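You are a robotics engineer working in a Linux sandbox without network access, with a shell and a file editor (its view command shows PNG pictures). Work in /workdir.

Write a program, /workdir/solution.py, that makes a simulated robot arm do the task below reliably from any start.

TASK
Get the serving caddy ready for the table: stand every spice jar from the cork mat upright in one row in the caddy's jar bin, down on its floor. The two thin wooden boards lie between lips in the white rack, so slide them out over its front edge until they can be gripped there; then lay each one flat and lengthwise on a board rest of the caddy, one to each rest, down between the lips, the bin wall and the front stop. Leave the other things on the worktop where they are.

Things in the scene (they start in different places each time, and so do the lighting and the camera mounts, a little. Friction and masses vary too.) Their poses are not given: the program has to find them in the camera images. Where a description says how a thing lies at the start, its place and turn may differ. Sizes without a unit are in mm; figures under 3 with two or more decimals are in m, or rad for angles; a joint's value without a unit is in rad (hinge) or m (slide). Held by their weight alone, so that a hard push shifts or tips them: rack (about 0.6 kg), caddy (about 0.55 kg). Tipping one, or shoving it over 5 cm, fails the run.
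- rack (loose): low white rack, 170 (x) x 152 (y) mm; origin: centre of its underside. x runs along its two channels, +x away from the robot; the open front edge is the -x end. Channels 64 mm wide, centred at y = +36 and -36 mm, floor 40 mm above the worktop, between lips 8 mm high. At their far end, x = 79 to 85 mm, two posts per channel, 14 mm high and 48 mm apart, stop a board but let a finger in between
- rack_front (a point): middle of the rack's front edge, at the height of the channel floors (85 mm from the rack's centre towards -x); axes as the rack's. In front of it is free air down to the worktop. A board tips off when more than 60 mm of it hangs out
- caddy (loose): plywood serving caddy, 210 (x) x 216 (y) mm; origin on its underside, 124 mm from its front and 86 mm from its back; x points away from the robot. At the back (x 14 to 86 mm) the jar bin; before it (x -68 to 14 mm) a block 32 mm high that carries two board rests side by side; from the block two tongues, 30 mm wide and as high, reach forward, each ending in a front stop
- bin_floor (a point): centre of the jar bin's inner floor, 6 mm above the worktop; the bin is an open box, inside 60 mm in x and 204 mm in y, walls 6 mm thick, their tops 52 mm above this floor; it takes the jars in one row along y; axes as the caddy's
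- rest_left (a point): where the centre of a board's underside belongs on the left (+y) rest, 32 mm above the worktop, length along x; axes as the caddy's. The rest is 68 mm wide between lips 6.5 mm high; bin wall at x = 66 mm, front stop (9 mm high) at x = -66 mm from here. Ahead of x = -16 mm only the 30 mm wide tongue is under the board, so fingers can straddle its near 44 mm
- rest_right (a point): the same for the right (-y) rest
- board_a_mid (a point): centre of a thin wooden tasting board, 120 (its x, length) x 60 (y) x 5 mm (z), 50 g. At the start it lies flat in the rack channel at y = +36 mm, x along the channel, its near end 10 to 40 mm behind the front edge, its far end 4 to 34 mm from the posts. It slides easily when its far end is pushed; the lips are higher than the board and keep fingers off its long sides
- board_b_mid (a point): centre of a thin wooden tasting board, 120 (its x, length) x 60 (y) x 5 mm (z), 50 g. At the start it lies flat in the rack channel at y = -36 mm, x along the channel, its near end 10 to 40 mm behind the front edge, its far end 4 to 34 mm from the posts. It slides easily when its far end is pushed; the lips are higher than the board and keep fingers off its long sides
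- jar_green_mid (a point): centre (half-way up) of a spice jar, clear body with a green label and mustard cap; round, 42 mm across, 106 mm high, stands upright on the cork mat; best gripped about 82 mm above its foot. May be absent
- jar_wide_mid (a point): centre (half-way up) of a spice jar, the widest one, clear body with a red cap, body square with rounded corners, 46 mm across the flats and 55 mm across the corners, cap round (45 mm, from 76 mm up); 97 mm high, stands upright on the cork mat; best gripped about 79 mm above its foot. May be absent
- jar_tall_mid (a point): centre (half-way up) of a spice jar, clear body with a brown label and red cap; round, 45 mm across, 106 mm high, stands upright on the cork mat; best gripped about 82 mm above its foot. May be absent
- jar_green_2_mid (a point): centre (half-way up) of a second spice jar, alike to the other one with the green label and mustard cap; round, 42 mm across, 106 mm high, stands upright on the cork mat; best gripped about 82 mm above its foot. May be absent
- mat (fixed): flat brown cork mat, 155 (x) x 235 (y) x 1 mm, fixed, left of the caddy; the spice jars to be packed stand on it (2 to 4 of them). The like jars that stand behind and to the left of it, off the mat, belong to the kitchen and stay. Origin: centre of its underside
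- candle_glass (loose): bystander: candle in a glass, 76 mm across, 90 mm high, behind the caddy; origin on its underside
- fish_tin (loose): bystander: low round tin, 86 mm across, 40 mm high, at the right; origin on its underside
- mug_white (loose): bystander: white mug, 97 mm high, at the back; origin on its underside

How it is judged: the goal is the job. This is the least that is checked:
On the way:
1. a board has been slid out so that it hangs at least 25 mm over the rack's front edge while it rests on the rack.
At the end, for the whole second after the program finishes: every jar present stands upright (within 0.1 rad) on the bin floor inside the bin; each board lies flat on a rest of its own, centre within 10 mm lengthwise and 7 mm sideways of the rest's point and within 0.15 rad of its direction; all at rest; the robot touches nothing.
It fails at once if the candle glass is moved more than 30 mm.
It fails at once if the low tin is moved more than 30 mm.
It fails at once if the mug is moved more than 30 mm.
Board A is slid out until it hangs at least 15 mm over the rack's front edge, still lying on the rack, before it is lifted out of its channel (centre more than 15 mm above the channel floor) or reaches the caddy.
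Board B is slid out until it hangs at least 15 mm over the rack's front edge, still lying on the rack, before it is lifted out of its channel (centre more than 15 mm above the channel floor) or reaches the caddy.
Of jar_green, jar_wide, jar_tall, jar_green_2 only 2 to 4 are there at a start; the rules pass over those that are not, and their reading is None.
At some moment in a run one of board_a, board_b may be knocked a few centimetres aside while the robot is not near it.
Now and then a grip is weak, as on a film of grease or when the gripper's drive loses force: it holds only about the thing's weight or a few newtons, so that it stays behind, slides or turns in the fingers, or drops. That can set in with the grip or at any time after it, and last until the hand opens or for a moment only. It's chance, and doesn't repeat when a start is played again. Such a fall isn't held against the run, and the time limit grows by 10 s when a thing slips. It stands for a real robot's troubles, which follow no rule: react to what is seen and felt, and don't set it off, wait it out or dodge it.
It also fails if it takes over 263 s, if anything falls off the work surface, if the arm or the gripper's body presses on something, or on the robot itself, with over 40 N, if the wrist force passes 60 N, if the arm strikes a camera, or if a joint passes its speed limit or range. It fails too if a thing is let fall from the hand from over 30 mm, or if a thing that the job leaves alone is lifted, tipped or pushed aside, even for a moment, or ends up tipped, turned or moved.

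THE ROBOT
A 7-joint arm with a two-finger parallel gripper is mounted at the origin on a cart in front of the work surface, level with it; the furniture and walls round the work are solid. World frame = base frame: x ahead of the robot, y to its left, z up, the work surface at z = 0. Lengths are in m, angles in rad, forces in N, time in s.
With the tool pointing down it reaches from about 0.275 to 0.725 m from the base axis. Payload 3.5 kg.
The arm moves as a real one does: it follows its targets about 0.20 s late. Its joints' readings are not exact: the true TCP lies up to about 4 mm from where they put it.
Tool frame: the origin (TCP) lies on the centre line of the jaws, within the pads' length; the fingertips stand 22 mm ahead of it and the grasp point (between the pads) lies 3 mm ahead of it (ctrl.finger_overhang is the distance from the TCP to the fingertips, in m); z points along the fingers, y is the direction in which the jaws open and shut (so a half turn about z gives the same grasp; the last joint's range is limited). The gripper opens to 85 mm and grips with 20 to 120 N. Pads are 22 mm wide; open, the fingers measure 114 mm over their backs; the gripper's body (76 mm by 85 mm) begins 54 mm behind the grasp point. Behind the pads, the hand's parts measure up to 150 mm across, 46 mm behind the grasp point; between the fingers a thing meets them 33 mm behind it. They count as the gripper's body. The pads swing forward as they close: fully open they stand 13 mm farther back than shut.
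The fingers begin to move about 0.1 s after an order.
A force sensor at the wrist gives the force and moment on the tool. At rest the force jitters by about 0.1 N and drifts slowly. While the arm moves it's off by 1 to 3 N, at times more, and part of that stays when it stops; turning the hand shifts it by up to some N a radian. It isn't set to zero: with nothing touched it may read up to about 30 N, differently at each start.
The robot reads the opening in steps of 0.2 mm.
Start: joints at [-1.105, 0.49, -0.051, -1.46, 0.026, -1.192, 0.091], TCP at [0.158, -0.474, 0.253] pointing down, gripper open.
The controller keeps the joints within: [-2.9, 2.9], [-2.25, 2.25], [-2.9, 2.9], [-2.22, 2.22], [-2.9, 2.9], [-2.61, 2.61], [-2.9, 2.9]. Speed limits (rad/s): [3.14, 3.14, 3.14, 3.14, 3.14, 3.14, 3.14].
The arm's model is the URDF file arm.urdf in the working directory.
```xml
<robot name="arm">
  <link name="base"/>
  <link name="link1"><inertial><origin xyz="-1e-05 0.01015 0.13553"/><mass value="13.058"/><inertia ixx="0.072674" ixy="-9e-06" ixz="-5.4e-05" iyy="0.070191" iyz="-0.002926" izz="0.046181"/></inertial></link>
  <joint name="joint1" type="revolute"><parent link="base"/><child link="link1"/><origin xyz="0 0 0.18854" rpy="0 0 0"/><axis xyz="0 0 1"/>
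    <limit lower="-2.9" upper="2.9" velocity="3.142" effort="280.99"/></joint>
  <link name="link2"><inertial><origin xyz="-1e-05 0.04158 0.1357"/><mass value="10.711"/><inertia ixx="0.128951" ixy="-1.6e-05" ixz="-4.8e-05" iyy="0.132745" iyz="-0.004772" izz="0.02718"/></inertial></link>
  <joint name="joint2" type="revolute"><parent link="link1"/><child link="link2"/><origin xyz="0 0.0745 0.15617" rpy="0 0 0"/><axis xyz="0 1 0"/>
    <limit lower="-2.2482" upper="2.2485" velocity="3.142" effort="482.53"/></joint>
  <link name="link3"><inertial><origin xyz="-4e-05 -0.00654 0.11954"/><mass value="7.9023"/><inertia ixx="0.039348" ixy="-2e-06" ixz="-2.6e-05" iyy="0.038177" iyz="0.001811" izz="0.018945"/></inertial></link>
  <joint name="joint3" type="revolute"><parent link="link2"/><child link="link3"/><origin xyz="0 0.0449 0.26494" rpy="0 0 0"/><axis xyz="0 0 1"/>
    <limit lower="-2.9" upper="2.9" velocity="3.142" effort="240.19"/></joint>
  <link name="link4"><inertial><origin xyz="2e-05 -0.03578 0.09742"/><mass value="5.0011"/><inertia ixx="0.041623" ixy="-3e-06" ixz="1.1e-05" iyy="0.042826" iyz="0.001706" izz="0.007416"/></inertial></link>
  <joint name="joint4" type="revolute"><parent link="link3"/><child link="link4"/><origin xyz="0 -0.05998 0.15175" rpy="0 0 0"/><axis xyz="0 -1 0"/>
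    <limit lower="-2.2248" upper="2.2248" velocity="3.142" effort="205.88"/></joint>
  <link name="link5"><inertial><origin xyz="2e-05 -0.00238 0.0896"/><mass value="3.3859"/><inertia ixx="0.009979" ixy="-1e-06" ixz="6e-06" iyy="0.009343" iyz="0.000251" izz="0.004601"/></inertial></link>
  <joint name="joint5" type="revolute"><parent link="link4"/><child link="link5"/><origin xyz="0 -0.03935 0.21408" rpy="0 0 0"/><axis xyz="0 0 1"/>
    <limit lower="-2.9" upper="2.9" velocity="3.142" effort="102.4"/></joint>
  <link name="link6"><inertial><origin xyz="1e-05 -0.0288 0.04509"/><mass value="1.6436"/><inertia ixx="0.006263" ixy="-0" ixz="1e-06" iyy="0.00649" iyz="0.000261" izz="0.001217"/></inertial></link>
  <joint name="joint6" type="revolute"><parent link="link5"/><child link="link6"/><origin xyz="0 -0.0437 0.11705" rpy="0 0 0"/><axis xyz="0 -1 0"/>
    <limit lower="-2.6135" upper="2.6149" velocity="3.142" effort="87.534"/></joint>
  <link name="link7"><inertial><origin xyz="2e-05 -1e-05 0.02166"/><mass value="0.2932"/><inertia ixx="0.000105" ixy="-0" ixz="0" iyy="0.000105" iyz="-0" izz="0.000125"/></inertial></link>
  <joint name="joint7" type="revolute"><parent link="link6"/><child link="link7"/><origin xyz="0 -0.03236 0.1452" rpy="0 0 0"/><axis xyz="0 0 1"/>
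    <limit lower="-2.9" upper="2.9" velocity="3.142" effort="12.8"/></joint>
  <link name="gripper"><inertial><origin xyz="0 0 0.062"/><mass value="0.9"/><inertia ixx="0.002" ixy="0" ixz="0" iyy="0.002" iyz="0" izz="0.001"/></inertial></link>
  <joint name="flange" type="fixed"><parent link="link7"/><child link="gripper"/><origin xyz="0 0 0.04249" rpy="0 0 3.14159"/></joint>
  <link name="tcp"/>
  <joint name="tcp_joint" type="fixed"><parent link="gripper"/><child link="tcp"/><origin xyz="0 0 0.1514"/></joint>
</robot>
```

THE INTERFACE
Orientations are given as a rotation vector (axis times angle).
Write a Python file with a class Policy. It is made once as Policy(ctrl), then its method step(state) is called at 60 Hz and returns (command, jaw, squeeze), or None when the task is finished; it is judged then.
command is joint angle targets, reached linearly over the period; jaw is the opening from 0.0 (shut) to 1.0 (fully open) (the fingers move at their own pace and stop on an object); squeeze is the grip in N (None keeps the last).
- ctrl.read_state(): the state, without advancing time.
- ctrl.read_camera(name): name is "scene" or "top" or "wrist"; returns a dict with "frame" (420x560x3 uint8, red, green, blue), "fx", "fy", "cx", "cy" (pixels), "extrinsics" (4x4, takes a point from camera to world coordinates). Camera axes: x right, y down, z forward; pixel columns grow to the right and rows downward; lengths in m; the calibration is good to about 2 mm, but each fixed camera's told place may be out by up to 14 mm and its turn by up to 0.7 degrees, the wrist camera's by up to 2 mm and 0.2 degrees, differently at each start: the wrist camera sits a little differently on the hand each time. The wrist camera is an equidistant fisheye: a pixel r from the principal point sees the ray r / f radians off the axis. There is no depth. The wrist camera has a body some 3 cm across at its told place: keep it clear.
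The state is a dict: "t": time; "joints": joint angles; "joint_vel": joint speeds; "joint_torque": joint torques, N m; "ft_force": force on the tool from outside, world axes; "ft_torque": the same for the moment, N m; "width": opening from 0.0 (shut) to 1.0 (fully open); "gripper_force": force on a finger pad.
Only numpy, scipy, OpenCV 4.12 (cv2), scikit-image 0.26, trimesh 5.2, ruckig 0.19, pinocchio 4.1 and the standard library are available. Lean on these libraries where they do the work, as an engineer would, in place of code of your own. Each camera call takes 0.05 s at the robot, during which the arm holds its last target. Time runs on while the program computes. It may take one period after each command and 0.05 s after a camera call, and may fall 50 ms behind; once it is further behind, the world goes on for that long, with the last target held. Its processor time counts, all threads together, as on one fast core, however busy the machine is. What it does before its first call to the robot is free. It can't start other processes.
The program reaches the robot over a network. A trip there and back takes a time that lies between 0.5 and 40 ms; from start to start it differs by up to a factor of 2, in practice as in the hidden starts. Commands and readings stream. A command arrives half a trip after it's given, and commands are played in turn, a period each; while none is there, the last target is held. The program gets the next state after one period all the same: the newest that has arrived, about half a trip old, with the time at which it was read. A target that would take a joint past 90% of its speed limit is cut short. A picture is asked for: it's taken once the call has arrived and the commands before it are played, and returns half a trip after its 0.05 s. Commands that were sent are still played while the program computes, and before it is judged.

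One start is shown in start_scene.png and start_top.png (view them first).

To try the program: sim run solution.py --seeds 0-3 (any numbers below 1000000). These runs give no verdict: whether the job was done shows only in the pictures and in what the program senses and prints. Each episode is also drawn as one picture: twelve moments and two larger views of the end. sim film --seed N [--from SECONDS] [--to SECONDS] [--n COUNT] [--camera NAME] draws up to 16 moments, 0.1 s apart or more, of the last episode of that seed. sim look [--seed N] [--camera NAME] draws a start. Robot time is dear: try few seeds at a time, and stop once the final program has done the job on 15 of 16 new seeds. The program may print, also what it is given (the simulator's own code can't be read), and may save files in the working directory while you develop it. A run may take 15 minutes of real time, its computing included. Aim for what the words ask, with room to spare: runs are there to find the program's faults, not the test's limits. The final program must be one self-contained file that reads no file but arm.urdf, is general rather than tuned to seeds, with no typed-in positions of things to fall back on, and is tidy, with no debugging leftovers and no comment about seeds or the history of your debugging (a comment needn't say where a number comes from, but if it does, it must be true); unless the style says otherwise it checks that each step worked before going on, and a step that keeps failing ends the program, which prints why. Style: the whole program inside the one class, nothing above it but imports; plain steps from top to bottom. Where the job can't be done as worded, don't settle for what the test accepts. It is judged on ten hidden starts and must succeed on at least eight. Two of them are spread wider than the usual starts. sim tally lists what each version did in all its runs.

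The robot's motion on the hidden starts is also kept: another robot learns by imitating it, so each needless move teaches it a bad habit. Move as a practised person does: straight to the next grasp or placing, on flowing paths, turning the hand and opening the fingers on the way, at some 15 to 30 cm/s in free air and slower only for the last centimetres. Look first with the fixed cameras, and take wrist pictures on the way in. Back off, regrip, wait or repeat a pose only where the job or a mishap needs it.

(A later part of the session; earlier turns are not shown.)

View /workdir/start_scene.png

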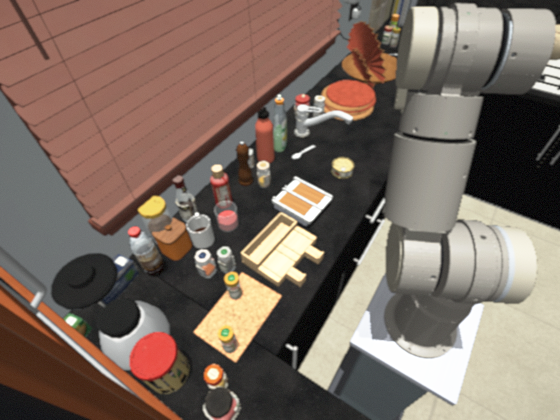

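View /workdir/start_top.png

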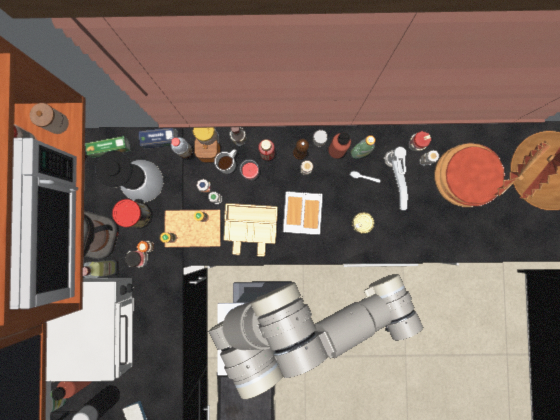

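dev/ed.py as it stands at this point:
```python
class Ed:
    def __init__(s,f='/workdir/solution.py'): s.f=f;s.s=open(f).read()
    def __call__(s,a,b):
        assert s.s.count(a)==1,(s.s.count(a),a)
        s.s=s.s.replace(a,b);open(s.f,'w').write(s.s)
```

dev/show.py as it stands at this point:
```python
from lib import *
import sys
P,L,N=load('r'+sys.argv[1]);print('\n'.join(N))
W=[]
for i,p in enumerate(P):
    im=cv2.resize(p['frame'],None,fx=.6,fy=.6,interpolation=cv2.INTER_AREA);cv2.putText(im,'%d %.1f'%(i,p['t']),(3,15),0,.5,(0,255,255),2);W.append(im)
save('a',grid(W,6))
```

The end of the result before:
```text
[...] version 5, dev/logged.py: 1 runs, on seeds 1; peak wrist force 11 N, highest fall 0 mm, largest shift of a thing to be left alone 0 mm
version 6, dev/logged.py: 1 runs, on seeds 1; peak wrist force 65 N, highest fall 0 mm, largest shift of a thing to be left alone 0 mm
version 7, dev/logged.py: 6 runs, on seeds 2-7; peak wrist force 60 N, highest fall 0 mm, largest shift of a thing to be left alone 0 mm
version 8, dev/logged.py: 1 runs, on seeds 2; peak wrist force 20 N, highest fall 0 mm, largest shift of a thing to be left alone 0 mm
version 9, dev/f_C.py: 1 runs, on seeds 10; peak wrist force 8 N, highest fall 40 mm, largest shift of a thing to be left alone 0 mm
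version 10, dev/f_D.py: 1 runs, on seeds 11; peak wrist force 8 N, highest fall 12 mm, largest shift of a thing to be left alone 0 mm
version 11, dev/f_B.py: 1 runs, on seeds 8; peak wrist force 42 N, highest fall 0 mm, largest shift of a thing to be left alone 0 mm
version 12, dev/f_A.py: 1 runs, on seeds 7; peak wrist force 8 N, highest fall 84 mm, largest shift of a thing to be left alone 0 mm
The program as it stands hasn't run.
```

```bash
cd /workdir && cat -n solution.py | sed -n '717,915p'; cat dev/fault.py; cat dev/plot.py dev/cap0.py
```

```text
   717	    def reachable(self, goal):
   718	        """The goal with its turn inside the last joint's range, drawn in where the elbow would straighten."""
   719	        goal = np.array(goal, float)
   720	        bearing = np.arctan2(goal[1], goal[0])
   721	        goal[5] = bearing + self.wrap(goal[5] - bearing)
   722	        wrist = self.on(goal, 0, 0, .339)[:3] - (0, 0, .345)
   723	        excess = 1 - np.sqrt(.739 ** 2 - wrist[2] ** 2) / np.hypot(*wrist[:2])
   724	        goal[:2] -= max(excess, 0) * wrist[:2]
   725	        return goal
   726	
   727	    def tick(self, limit=12.):
   728	        """One control period, watching for resistance to the motion and for the grip."""
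   729	        yield
   730	        ahead = (self.target - self.here())[:3]
   731	        if -self.felt() @ ahead > limit * max(np.linalg.norm(ahead), .003):
   732	            self.halt()
   733	            raise RuntimeError("the hand bumped into something")
   734	        self.watch_grip()
   735	
   736	    def watch_grip(self):
   737	        if self.load and self.width() < self.load["width"] - .006:
   738	            raise RuntimeError("it left the fingers")
   739	        if self.load and self.load["watched"] and not self.grip_is_firm():
   740	            raise RuntimeError("the grip went weak")
   741	
   742	    def set_down(self, goal, doubt=.003):
   743	        """Lowers the hand to the goal, creeping while within `doubt` of it; tells whether it was felt to touch."""
   744	        yield from self.move(goal + (0, 0, doubt, 0, 0, 0), speed=.17, blend=.002, limit=10)
   745	        self.add_stroke(goal - (0, 0, .005, 0, 0, 0), .011)
   746	        for _ in range(len(self.plan) + 15):
   747	            yield
   748	            close = self.here()[2] < goal[2] + doubt + .002
   749	            if self.felt()[2] > (2.5 if close else 8):
   750	                self.halt()
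   751	                return True
   752	        return False
   753	
   754	    def settle(self, tolerance):
   755	        """The arm runs behind its target; goes on once it is within a tolerance of the goal."""
   756	        for _ in range(2 * self.RATE):
   757	            if np.linalg.norm((self.here() - self.goal())[:3]) < tolerance:
   758	                return
   759	            yield from self.tick()
   760	
   761	    def approach(self, distance):
   762	        """Goes on once the hand is nearly over the goal."""
   763	        for _ in range(2 * self.RATE):
   764	            if self.apart(self.here(), self.goal()) < distance:
   765	                return
   766	            yield from self.tick()
   767	
   768	    def until(self, condition):
   769	        for _ in range(self.RATE):
   770	            if condition():
   771	                return
   772	            yield
   773	
   774	    def brake(self):
   775	        if len(self.plan):
   776	            self.plan = np.outer(np.linspace(.9, 0, 10), self.plan[0])
   777	
   778	    def halt(self):
   779	        """Stops where the hand really is, giving way a little to the force on it."""
   780	        self.plan = self.plan[:0]
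   781	        self.target[:3] = self.here()[:3] + .0005 * self.felt() / np.linalg.norm(self.felt())
   782	
   783	    def felt(self):
   784	        return self.state["ft_force"] - self.idle_force
   785	
   786	    def here(self):
   787	        return self.pose_of(self.hand(self.state["joints"]))
   788	
   789	    def goal(self):
   790	        return self.target + self.plan.sum(0)
   791	
   792	    def hand(self, joints):
   793	        pin.framesForwardKinematics(self.model, self.data, joints)
   794	        return self.data.oMf[self.tcp].homogeneous * (1, -1, -1, 1)
   795	
   796	    def solve(self, pose, joints):
   797	        """Damped least-squares inverse kinematics that keeps the upper arm untwisted."""
   798	        wanted = self.frame(pose)
   799	        for _ in range(3):
   800	            now = self.hand(joints)
   801	            error = np.r_[wanted[:3, 3] - now[:3, 3], .1 * pin.log3(wanted[:3, :3] @ now[:3, :3].T), -1e-4 * joints[2]]
   802	            jacobian = pin.computeFrameJacobian(self.model, self.data, joints, self.tcp, pin.LOCAL_WORLD_ALIGNED)
   803	            jacobian = np.vstack([jacobian[:3], .1 * jacobian[3:], .01 * np.eye(7)[2]])
   804	            joints = joints + np.linalg.solve(jacobian.T @ jacobian + 1e-5 * np.eye(7), jacobian.T @ error)
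   805	        return np.clip(joints, self.model.lowerPositionLimit + .04, self.model.upperPositionLimit - .04)
   806	
   807	    # ------------------------------------------------------------------ geometry
   808	
   809	    @staticmethod
   810	    def frame(pose):
   811	        return pin.SE3(pin.rpy.rpyToMatrix(*pose[3:]), np.array(pose[:3], float)).homogeneous
   812	
   813	    @staticmethod
   814	    def pose_of(matrix):
   815	        return np.r_[matrix[:3, 3], pin.rpy.matrixToRpy(matrix[:3, :3].copy())]
   816	
   817	    @staticmethod
   818	    def apply(matrix, points):
   819	        return np.asarray(points) @ matrix[:3, :3].T + matrix[:3, 3]
   820	
   821	    def combine(self, base, pose):
   822	        return self.pose_of(self.frame(base) @ self.frame(pose))
   823	
   824	    def on(self, base, x, y, z, yaw=0.):
   825	        """The world pose of a place given in the frame of `base`."""
   826	        return self.combine(base, [x, y, z, 0, 0, yaw])
   827	
   828	    def within(self, base, pose):
   829	        """A world pose expressed in the frame of `base`."""
   830	        return self.pose_of(np.linalg.inv(self.frame(base)) @ self.frame(pose))
   831	
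   832	    @staticmethod
   833	    def apart(a, b):
   834	        return np.hypot(a[0] - b[0], a[1] - b[1])
   835	
   836	    @staticmethod
   837	    def wrap(angle):
   838	        return (angle + np.pi) % (2 * np.pi) - np.pi
   839	
   840	    def length(self, change):
   841	        """Size of a change of pose, a turn counting as 0.18 m per radian."""
   842	        return max(np.linalg.norm(change[:3]), .18 * np.linalg.norm(change[3:]))
   843	
   844	    def tip_depth(self, gap):
   845	        """How far the fingertips stand ahead of the TCP at an opening."""
   846	        return self.ctrl.finger_overhang - .013 * (gap / self.STROKE) ** 2.6
   847	
   848	    def solid(self, thing):
   849	        """A jar or a board as (pose, boxes)."""
   850	        if "kind" not in thing:
   851	            return thing["pose"], self.BOARD
   852	        r, height = thing["width"] / 2, thing["height"]
   853	        box = [.01 - height, .01, -r, r, -r, r] if thing["lying"] else [-r, r, -r, r, 0, height]
   854	        return thing["pose"], np.array([box])
   855	
   856	    def covers(self, pose, boxes, points, margin=0.):
   857	        """For each point and box, whether the point lies over the box's footprint."""
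   858	        local = ((points[:, :2] - pose[:2]) @ self.frame(pose)[:2, :2])[:, None]
   859	        return ((local > boxes[:, 0:4:2] - margin) & (local < boxes[:, 1:4:2] + margin)).all(2)
   860	
   861	    def ground(self, points, without):
   862	        """Height of the highest known surface under each point, leaving one thing out."""
   863	        def tops(pose, boxes):
   864	            return (self.covers(pose, boxes, points) * (pose[2] + boxes[:, 5])).max(1)
   865	
   866	        caddy = tops(self.caddy, np.vstack([self.CADDY, self.CADDY_LIPS]))
   867	        caddy = np.where(tops(self.caddy, self.BIN_FLOOR) > 0, tops(self.caddy, self.BIN_FLOOR), caddy)
   868	        things = [tops(*self.solid(thing)) for thing in self.jars + self.boards
   869	                  if thing is not without and not thing["lost"]]
   870	        return np.max([caddy, tops(self.rack, np.vstack([self.RACK, self.RACK_POSTS])), *things], 0)
   871	
   872	    def headroom(self, hand, gap, without):
   873	        """Least height of the hand's linkage, body and camera over what lies beneath."""
   874	        wide = .066 + .11 * gap
   875	        probes = [*product((-.022, .022), np.linspace(-wide, wide, 9), [.038]),
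   876	                  *product((-.042, .042), (-.045, 0, .045), [.05]),
   877	                  *product((.055, .072, .09), (-.007, .011, .029), [.103])]
   878	        points = self.apply(self.frame(hand), probes)
   879	        clutter = .12 * (self.clutter.query(points[:, :2])[0] < .008)
   880	        return (points[:, 2] - np.maximum(self.ground(points, without), clutter)).min()
   881	
   882	    # ------------------------------------------------------------------ pictures
   883	
   884	    def look(self, name):
   885	        """Takes a picture, with what is known of that camera's placing error taken out."""
   886	        view = dict(self.ctrl.read_camera(name), name=name)
   887	        view["rgb"] = view["frame"].astype(np.float32)
   888	        if name == "wrist":
   889	            view["hand"] = view["extrinsics"] @ np.linalg.inv(self.told_mount)
   890	            view["extrinsics"], view["gap"] = view["hand"] @ self.mount, self.width()
   891	        else:
   892	            view["extrinsics"] = self.frame(self.top_shift) @ view["extrinsics"]
   893	        return view
   894	
   895	    @staticmethod
   896	    def project(view, points):
   897	        p = (points - view["extrinsics"][:3, 3]) @ view["extrinsics"][:3, :3]
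   898	        if view["name"] == "wrist":
   899	            off_axis = np.hypot(p[..., 0], p[..., 1]) + 1e-12
   900	            scale = np.arctan2(off_axis, p[..., 2]) / off_axis
   901	        else:
   902	            scale = 1 / p[..., 2]
   903	        return p[..., :2] * scale[..., None] * (view["fx"], view["fy"]) + (view["cx"], view["cy"])
   904	
   905	    def sample(self, view, points):
   906	        """The colours seen at a two-dimensional array of world points."""
   907	        return cv2.remap(view["rgb"], self.project(view, points).astype(np.float32), None, cv2.INTER_LINEAR)
   908	
   909	    def plan_view(self, view, centre, half, height, cell):
   910	        """The picture redrawn on a level plane: its colour classes, and the world x, y of each cell."""
   911	        steps = [c + cell * np.arange(-round(h / cell), round(h / cell) + 1) for c, h in zip(centre, half)]
   912	        grid = np.stack(np.meshgrid(*steps, [height], indexing="ij"), -1)[:, :, 0]
   913	        return self.colours(self.sample(view, grid)), grid[..., :2]
   914	
   915	    def colours(self, rgb):
Logged=Policy
class Policy(Logged):
    """FAULT = dict(only='jar'|'board', at=fraction of way, mode=...)"""
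    def survey(s):
        super().survey()
        s.fired=0;s.force_open=0;s.t_grip=None
        for j in s.jars[1 if FAULT['only']=='jar' else 0:]: j['skip']=True
        for b in s.boards[FAULT.get('boards',1) if FAULT['only']=='board' else 0:]: b['skip']=True
    def left_to_do(s): return [t for t in s.jars+s.boards if not t['done'] and not t.get('skip')]
    def inspect(s):
        yield from s.rise(.2,0);yield from s.settle(.01);s.look('wrist')
    def put_off(s,j): return False
    def place_jar(s,jar):
        if FAULT.get('topple') and not s.fired:
            s.fired=1;g=s.goal();g[:2]+=FAULT.get('shift',(0,0));g[2]+=.02;yield from s.move(g)
            g[5]=FAULT['topple'][0];g[4]=FAULT['topple'][1];g[2]-=.026;yield from s.move(g,speed=.15);yield from s.settle(.003)
            s.gap=.085;l=s.load;s.load=None
            for i in range(90): yield
            g[4]=0;g[2]=.17;yield from s.move(g);jar['lost']=True;raise RuntimeError('toppled')
        yield from super().place_jar(jar)
    def place_board(s,b):
        if FAULT.get('put') and not s.fired:
            s.fired=1;base,x,y,z,yaw=FAULT['put'];yield from s.rise(.085,0)
            g=s.holding(s.on(getattr(s,base),x,y,z,yaw));yield from s.move(np.r_[g[:2],.085,g[3:]]);yield from s.move(g,speed=.05);yield from s.settle(.002)
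            yield from s.release(.012);yield from s.rise(.12,0)
            if FAULT.get('knock'): b['pose']=s.on(s.rack,0,.036,.0425)
            else: b['pose'][:2]=g[:2];b['lost']=True
            raise RuntimeError('put')
        yield from super().place_board(b)
    def step(s,st):
        r=super().step(st)
        if r is None or 'after' not in FAULT: return r
        if s.load and s.t_grip is None: s.t_grip=st['t']
        if s.t_grip and not s.fired and st['t']>s.t_grip+FAULT['after']: s.fired=1;s.force_open=FAULT['ticks'];s.w0=s.width();s.note('FAULT',s.here())
        if s.force_open:
            s.force_open-=1;return r[0],(s.w0+FAULT.get('by',.006))/.085,r[2]
        return r
from lib import *
import sys
P,L,N=load('r'+sys.argv[1]);L=np.array(L);t=L[:,0]
v=np.linalg.norm(L[4:,7:10]-L[:-4,7:10],axis=1)/(t[4:]-t[:-4]);rows=[]
for t0 in np.arange(0,t[-1],20):
    im=np.full((380,1900,3),255,'u1');x=(t-t0)*95
    for k in (.1,.2,.3): im[int(370-k*1000)]=220
    for xx,y,c in ((x[2:-2],370-v*1000,(255,0,0)),(x,370-L[:,9]*1000,(0,0,255)),(x,60-(L[:,12]-L[0,12])*3,(0,140,0)),(x,370-L[:,16],(150,150,150))):
        cv2.polylines(im,[np.c_[xx,y].astype('i4')],False,c)
    for k in range(20): cv2.putText(im,str(int(t0+k)),(k*95,12),0,.4,(0,0,0))
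    for p in P: cv2.circle(im,(int((p['t']-t0)*95),20),4,(0,0,0),-1)
    rows.append(im)
save('b',np.vstack(rows))
import numpy as np, pickle, time
class Policy:
    def __init__(s, ctrl):
        s.c=ctrl
        st=ctrl.read_state()
        d={n:ctrl.read_camera(n) for n in ('scene','top','wrist')}
        d['st']=st
        pickle.dump(d,open('data/s_%d.pkl'%int(abs(st['ft_force'][0])*1e6),'wb'))
    def step(s,state): return None
```

```bash
cd /workdir/dev && cat > /tmp/e1.py <<'EOF'
from ed import Ed
R=Ed()
R('"deep mustard": ((34, .58, .15), (64, 1, 2))','"deep mustard": ((36, .52, .15), (64, 1, 2))')
# rack height
R('''        self.top_shift[:2] = (self.caddy - rough)[:2]
''','''        self.top_shift[:2], self.rack[2] = (self.caddy - rough)[:2], self.caddy[2]
''')
R('''        guesses = self.around(pose, x=(off, .004), y=(off, .004), yaw=(.12 if name == "rack" else 0, .04))
        pose, share = self.fit_solid(view, guesses, boxes, [.01, .01, .003, 0, 0, .03], screens=screens)
        if share < .4:
''','''        spread = [.01, .01, .003 if name == "caddy" else 0, 0, 0, .03]
        guesses = self.around(pose, x=(off, .004), y=(off, .004), yaw=(.12 if name == "rack" else 0, .04))
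        fits = [self.fit_solid(view, pose, boxes, spread, screens=screens)]
        if fits[0][1] < .75:
            fits.append(self.fit_solid(view, guesses, boxes, spread, screens=screens))
        pose, share = max(fits, key=lambda fit: fit[1])
        if share < .4:
''')
R('''        across = 4 * self.pixel_across(view, points, edges)
        strength = contrast(self.sample(view, points - across), self.sample(view, points + across), edges[0])
        return guesses[strength.mean(1).argmax()]
''','''        across = self.pixel_across(view, points, edges)
        strength = sum(contrast(self.sample(view, points - k * across), self.sample(view, points + k * across), edges[0])
                       for k in (3.5, 7))
        return guesses[strength.mean(1).argmax()]
''')
R('''        pose, share = self.fit_board(view, guesses, [.01, .01, .002, .02, .01, .05])
        if np.abs(pose[3:5]).max() < .035:
            pose[3:5] = 0
        if share > .55:
            board["pose"] = pose
        return share > .55
''','''        pose, share = self.fit_board(view, guesses, [.01, .01, .004, .05, .03, .05])
        level = self.laid_level(board, pose)
        if abs(pose[2] - level[2]) < .0045 and np.abs(pose[3:5]).max() < .055:
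            pose, share = self.fit_board(view, level, [.01, .01, 0, 0, 0, .05], reaches=(5, 3))
        if share > .55:
            board["pose"] = pose
        return share > .55

    def laid_level(self, board, pose):
        """The pose of a board that lies level on whatever is under a pose."""
        under = self.apply(self.frame(pose), np.mgrid[-.05:.051:.005, -.02:.021:.005, 0:1].reshape(3, -1).T)
        return np.r_[pose[:2], self.ground(under, board).max() + .0025, 0, 0, pose[5]]
''')
R('''        fits = []
        for xy in self.patches(view, board, "board", .025, (25e-4, 200e-4)):
            for height in (.0025, .022, .042):
                eye = view["extrinsics"][:3, 3]
                centre = eye + (np.r_[xy, .025] - eye) * (eye[2] - height) / (eye[2] - .025)
                guesses = self.around(np.r_[centre, 0, 0, 0], x=(.02, .005), y=(.02, .005), yaw=(np.pi / 2, .1))
                pose = self.fit_board(view, guesses, [.01, .01, .01, .1, .1, .1], reaches=(16, 12))[0]
                fits.append(self.fit_board(view, pose, [.02, .02, .02, .3, .3, .2], reaches=(12, 9, 5, 3)))
        pose, share = max(fits, key=lambda fit: fit[1], default=(None, 0))
''','''        eye, fits = view["extrinsics"][:3, 3], []
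        for xy, height in product(self.patches(view, board, "board", .025, (20e-4, 200e-4)), (.0025, .022, .042)):
            centre = eye + (np.r_[xy, .025] - eye) * (eye[2] - height) / (eye[2] - .025)
            guesses = self.around(np.r_[centre, 0, 0, 0], x=(.02, .005), y=(.02, .005), yaw=(np.pi / 2, .1))
            pose = self.fit_board(view, guesses, [.01, .01, .01, .1, .1, .1], reaches=(16, 12))[0]
            fits.append(self.fit_board(view, pose, [.02, .02, .02, .3, .3, .2], reaches=(12, 9, 5, 3)))
            pose, share = self.fit_board(view, self.laid_level(board, fits[-1][0]), [.01, .01, 0, 0, 0, .05])
            fits.append((pose, share + .05))  # of two equal fits, the level one is the likelier
        others = [other["pose"] for other in self.boards if other is not board and not other["lost"]]
        fits = [fit for fit in fits if all(self.apart(fit[0], other) > .015 for other in others)]
        pose, share = max(fits, key=lambda fit: fit[1], default=(None, 0))
''')
R('''        screens = [self.solid(other) for other in self.jars + self.boards
                   if other is not thing and (other["done"] or "kind" in other and not other["lost"])]
''','''        screens = [self.solid(other) for other in self.jars + self.boards if other is not thing and not other["lost"]]
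''')
R('''        if bite < .0025:
            raise''','''        if bite < .0025:
            board["lost"] = True
            raise''')
R('''        station, depth = self.board_grip(board)
        yield from self.move(over_grip(.035), blend=.008)
''','''        station, depth = self.board_grip(board)
        if depth < .0008:
            board["lost"] = True
            raise RuntimeError("the fingers find no room at either end")
        yield from self.move(over_grip(.035), blend=.008)
''')
R('''            if depth > .0008 and twist < 2.7:
                options.append((min(depth, .005) + room / 5 - twist / 500 - station / 100, pose, station, depth))
        if not options:
            raise RuntimeError("the fingers find no room at either end")
''','''            if twist < 2.7:
                merit = (depth > .0008) + min(depth, .005) + room / 5 - twist / 500 - station / 100
                options.append((merit, pose, station, depth))
''')
R('''        """Least height of the hand's linkage, body and camera over what lies beneath."""
        wide = .066 + .11 * gap
        probes = [*product((-.022, .022), np.linspace(-wide, wide, 9), [.038]),
                  *product((-.042, .042), (-.045, 0, .045), [.05]),
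                  *product((.055, .072, .09), (-.007, .011, .029), [.103])]
        points = self.apply(self.frame(hand), probes)
        clutter = .12 * (self.clutter.query(points[:, :2])[0] < .008)
''','''        """Least height of the hand's linkage, body, camera and wrist over what lies beneath."""
        wide = .07 + .11 * gap
        parts = ([-.025, .025, -wide, wide, .038, .06], [-.046, .046, -.05, .05, .05, .19],
                 [.05, .095, -.012, .034, .1, .14], [-.07, .07, -.07, .07, .19, .26])
        probes = np.vstack([np.mgrid[x0:x1:5j, y0:y1:7j, z0:z1:5j].reshape(3, -1).T for x0, x1, y0, y1, z0, z1 in parts])
        points = self.apply(self.frame(hand), probes)
        points = points[points[:, 2] < points[:, 2].min() + .12]
        clutter = .12 * (self.clutter.query(points[:, :2], distance_upper_bound=.008)[0] < .008)
''')
R('''        spot = max(spots, key=room)
''','''        spot = max(spots, key=room)
''')
EOF
python /tmp/e1.py; cd ..; python dev/show.py 2 | grep -i 'caddy\|rack\|solid' | head -30
```

```text
0.00 #0 fit fit_solid <genexpr> [ 0.531  -0.002   0.     -0.      0.     -0.1854] d [-0.001   0.002   0.     -0.0054] share 0.99 15ms
0.00 #0 fit fit_solid <genexpr> [ 0.5181 -0.3733  0.     -0.     -0.     -0.1637] d [ 0.0021 -0.0013  0.      0.0163] share 1.00 16ms
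2.73 #1 fit fit_solid measure [ 0.5156 -0.0082 -0.0001 -0.      0.     -0.1739] d [-0.0155 -0.0061 -0.0001  0.0115] share 0.93 51ms
6.92 #3 fit fit_solid measure [ 0.5153 -0.0095  0.0005 -0.      0.     -0.1735] d [-0.0003 -0.0013  0.0006  0.0004] share 0.95 28ms
13.57 #6 fit fit_solid measure [ 0.5156 -0.0094  0.0004 -0.      0.     -0.1727] d [ 0.0003  0.0001 -0.0001  0.0008] share 0.84 19ms
20.47 #9 fit fit_solid measure [ 0.5157 -0.0098  0.0004 -0.      0.     -0.1714] d [ 0.0001 -0.0004 -0.      0.0013] share 0.89 31ms
27.55 #12 fit fit_solid measure [ 0.5158 -0.01    0.0005 -0.      0.     -0.1721] d [ 0.0002 -0.0001  0.0001 -0.0006] share 0.95 28ms
31.36 #14 fit fit_solid measure [ 0.5067 -0.3764  0.002  -0.      0.     -0.1522] d [0.004  0.003  0.002  0.0115] share 0.95 43ms
35.52 #15 fit fit_solid measure [ 0.5053 -0.3738  0.0012 -0.      0.     -0.1478] d [-0.0014  0.0026 -0.0008  0.0043] share 0.84 31ms
38.81 #17 fit fit_solid measure [ 0.5174 -0.0076  0.0005 -0.      0.     -0.1725] d [ 0.0015  0.0024  0.0001 -0.0004] share 0.99 23ms
42.37 #19 fit fit_solid measure [ 0.506  -0.3758  0.0018 -0.      0.     -0.1515] d [ 0.0007 -0.002   0.0006 -0.0037] share 0.77 51ms
46.42 #20 fit fit_solid measure [ 0.505  -0.3753  0.0025 -0.      0.     -0.1525] d [-0.001   0.0005  0.0007 -0.0011] share 0.72 39ms
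49.58 #22 fit fit_solid measure [ 0.5169 -0.0069 -0.     -0.      0.     -0.1714] d [-0.0004  0.0007 -0.0006  0.001 ] share 0.99 19ms
Traceback (most recent call last):
  File "/tmp/e1.py", line 1, in <module>
    from ed import Ed
ModuleNotFoundError: No module named 'ed'
```

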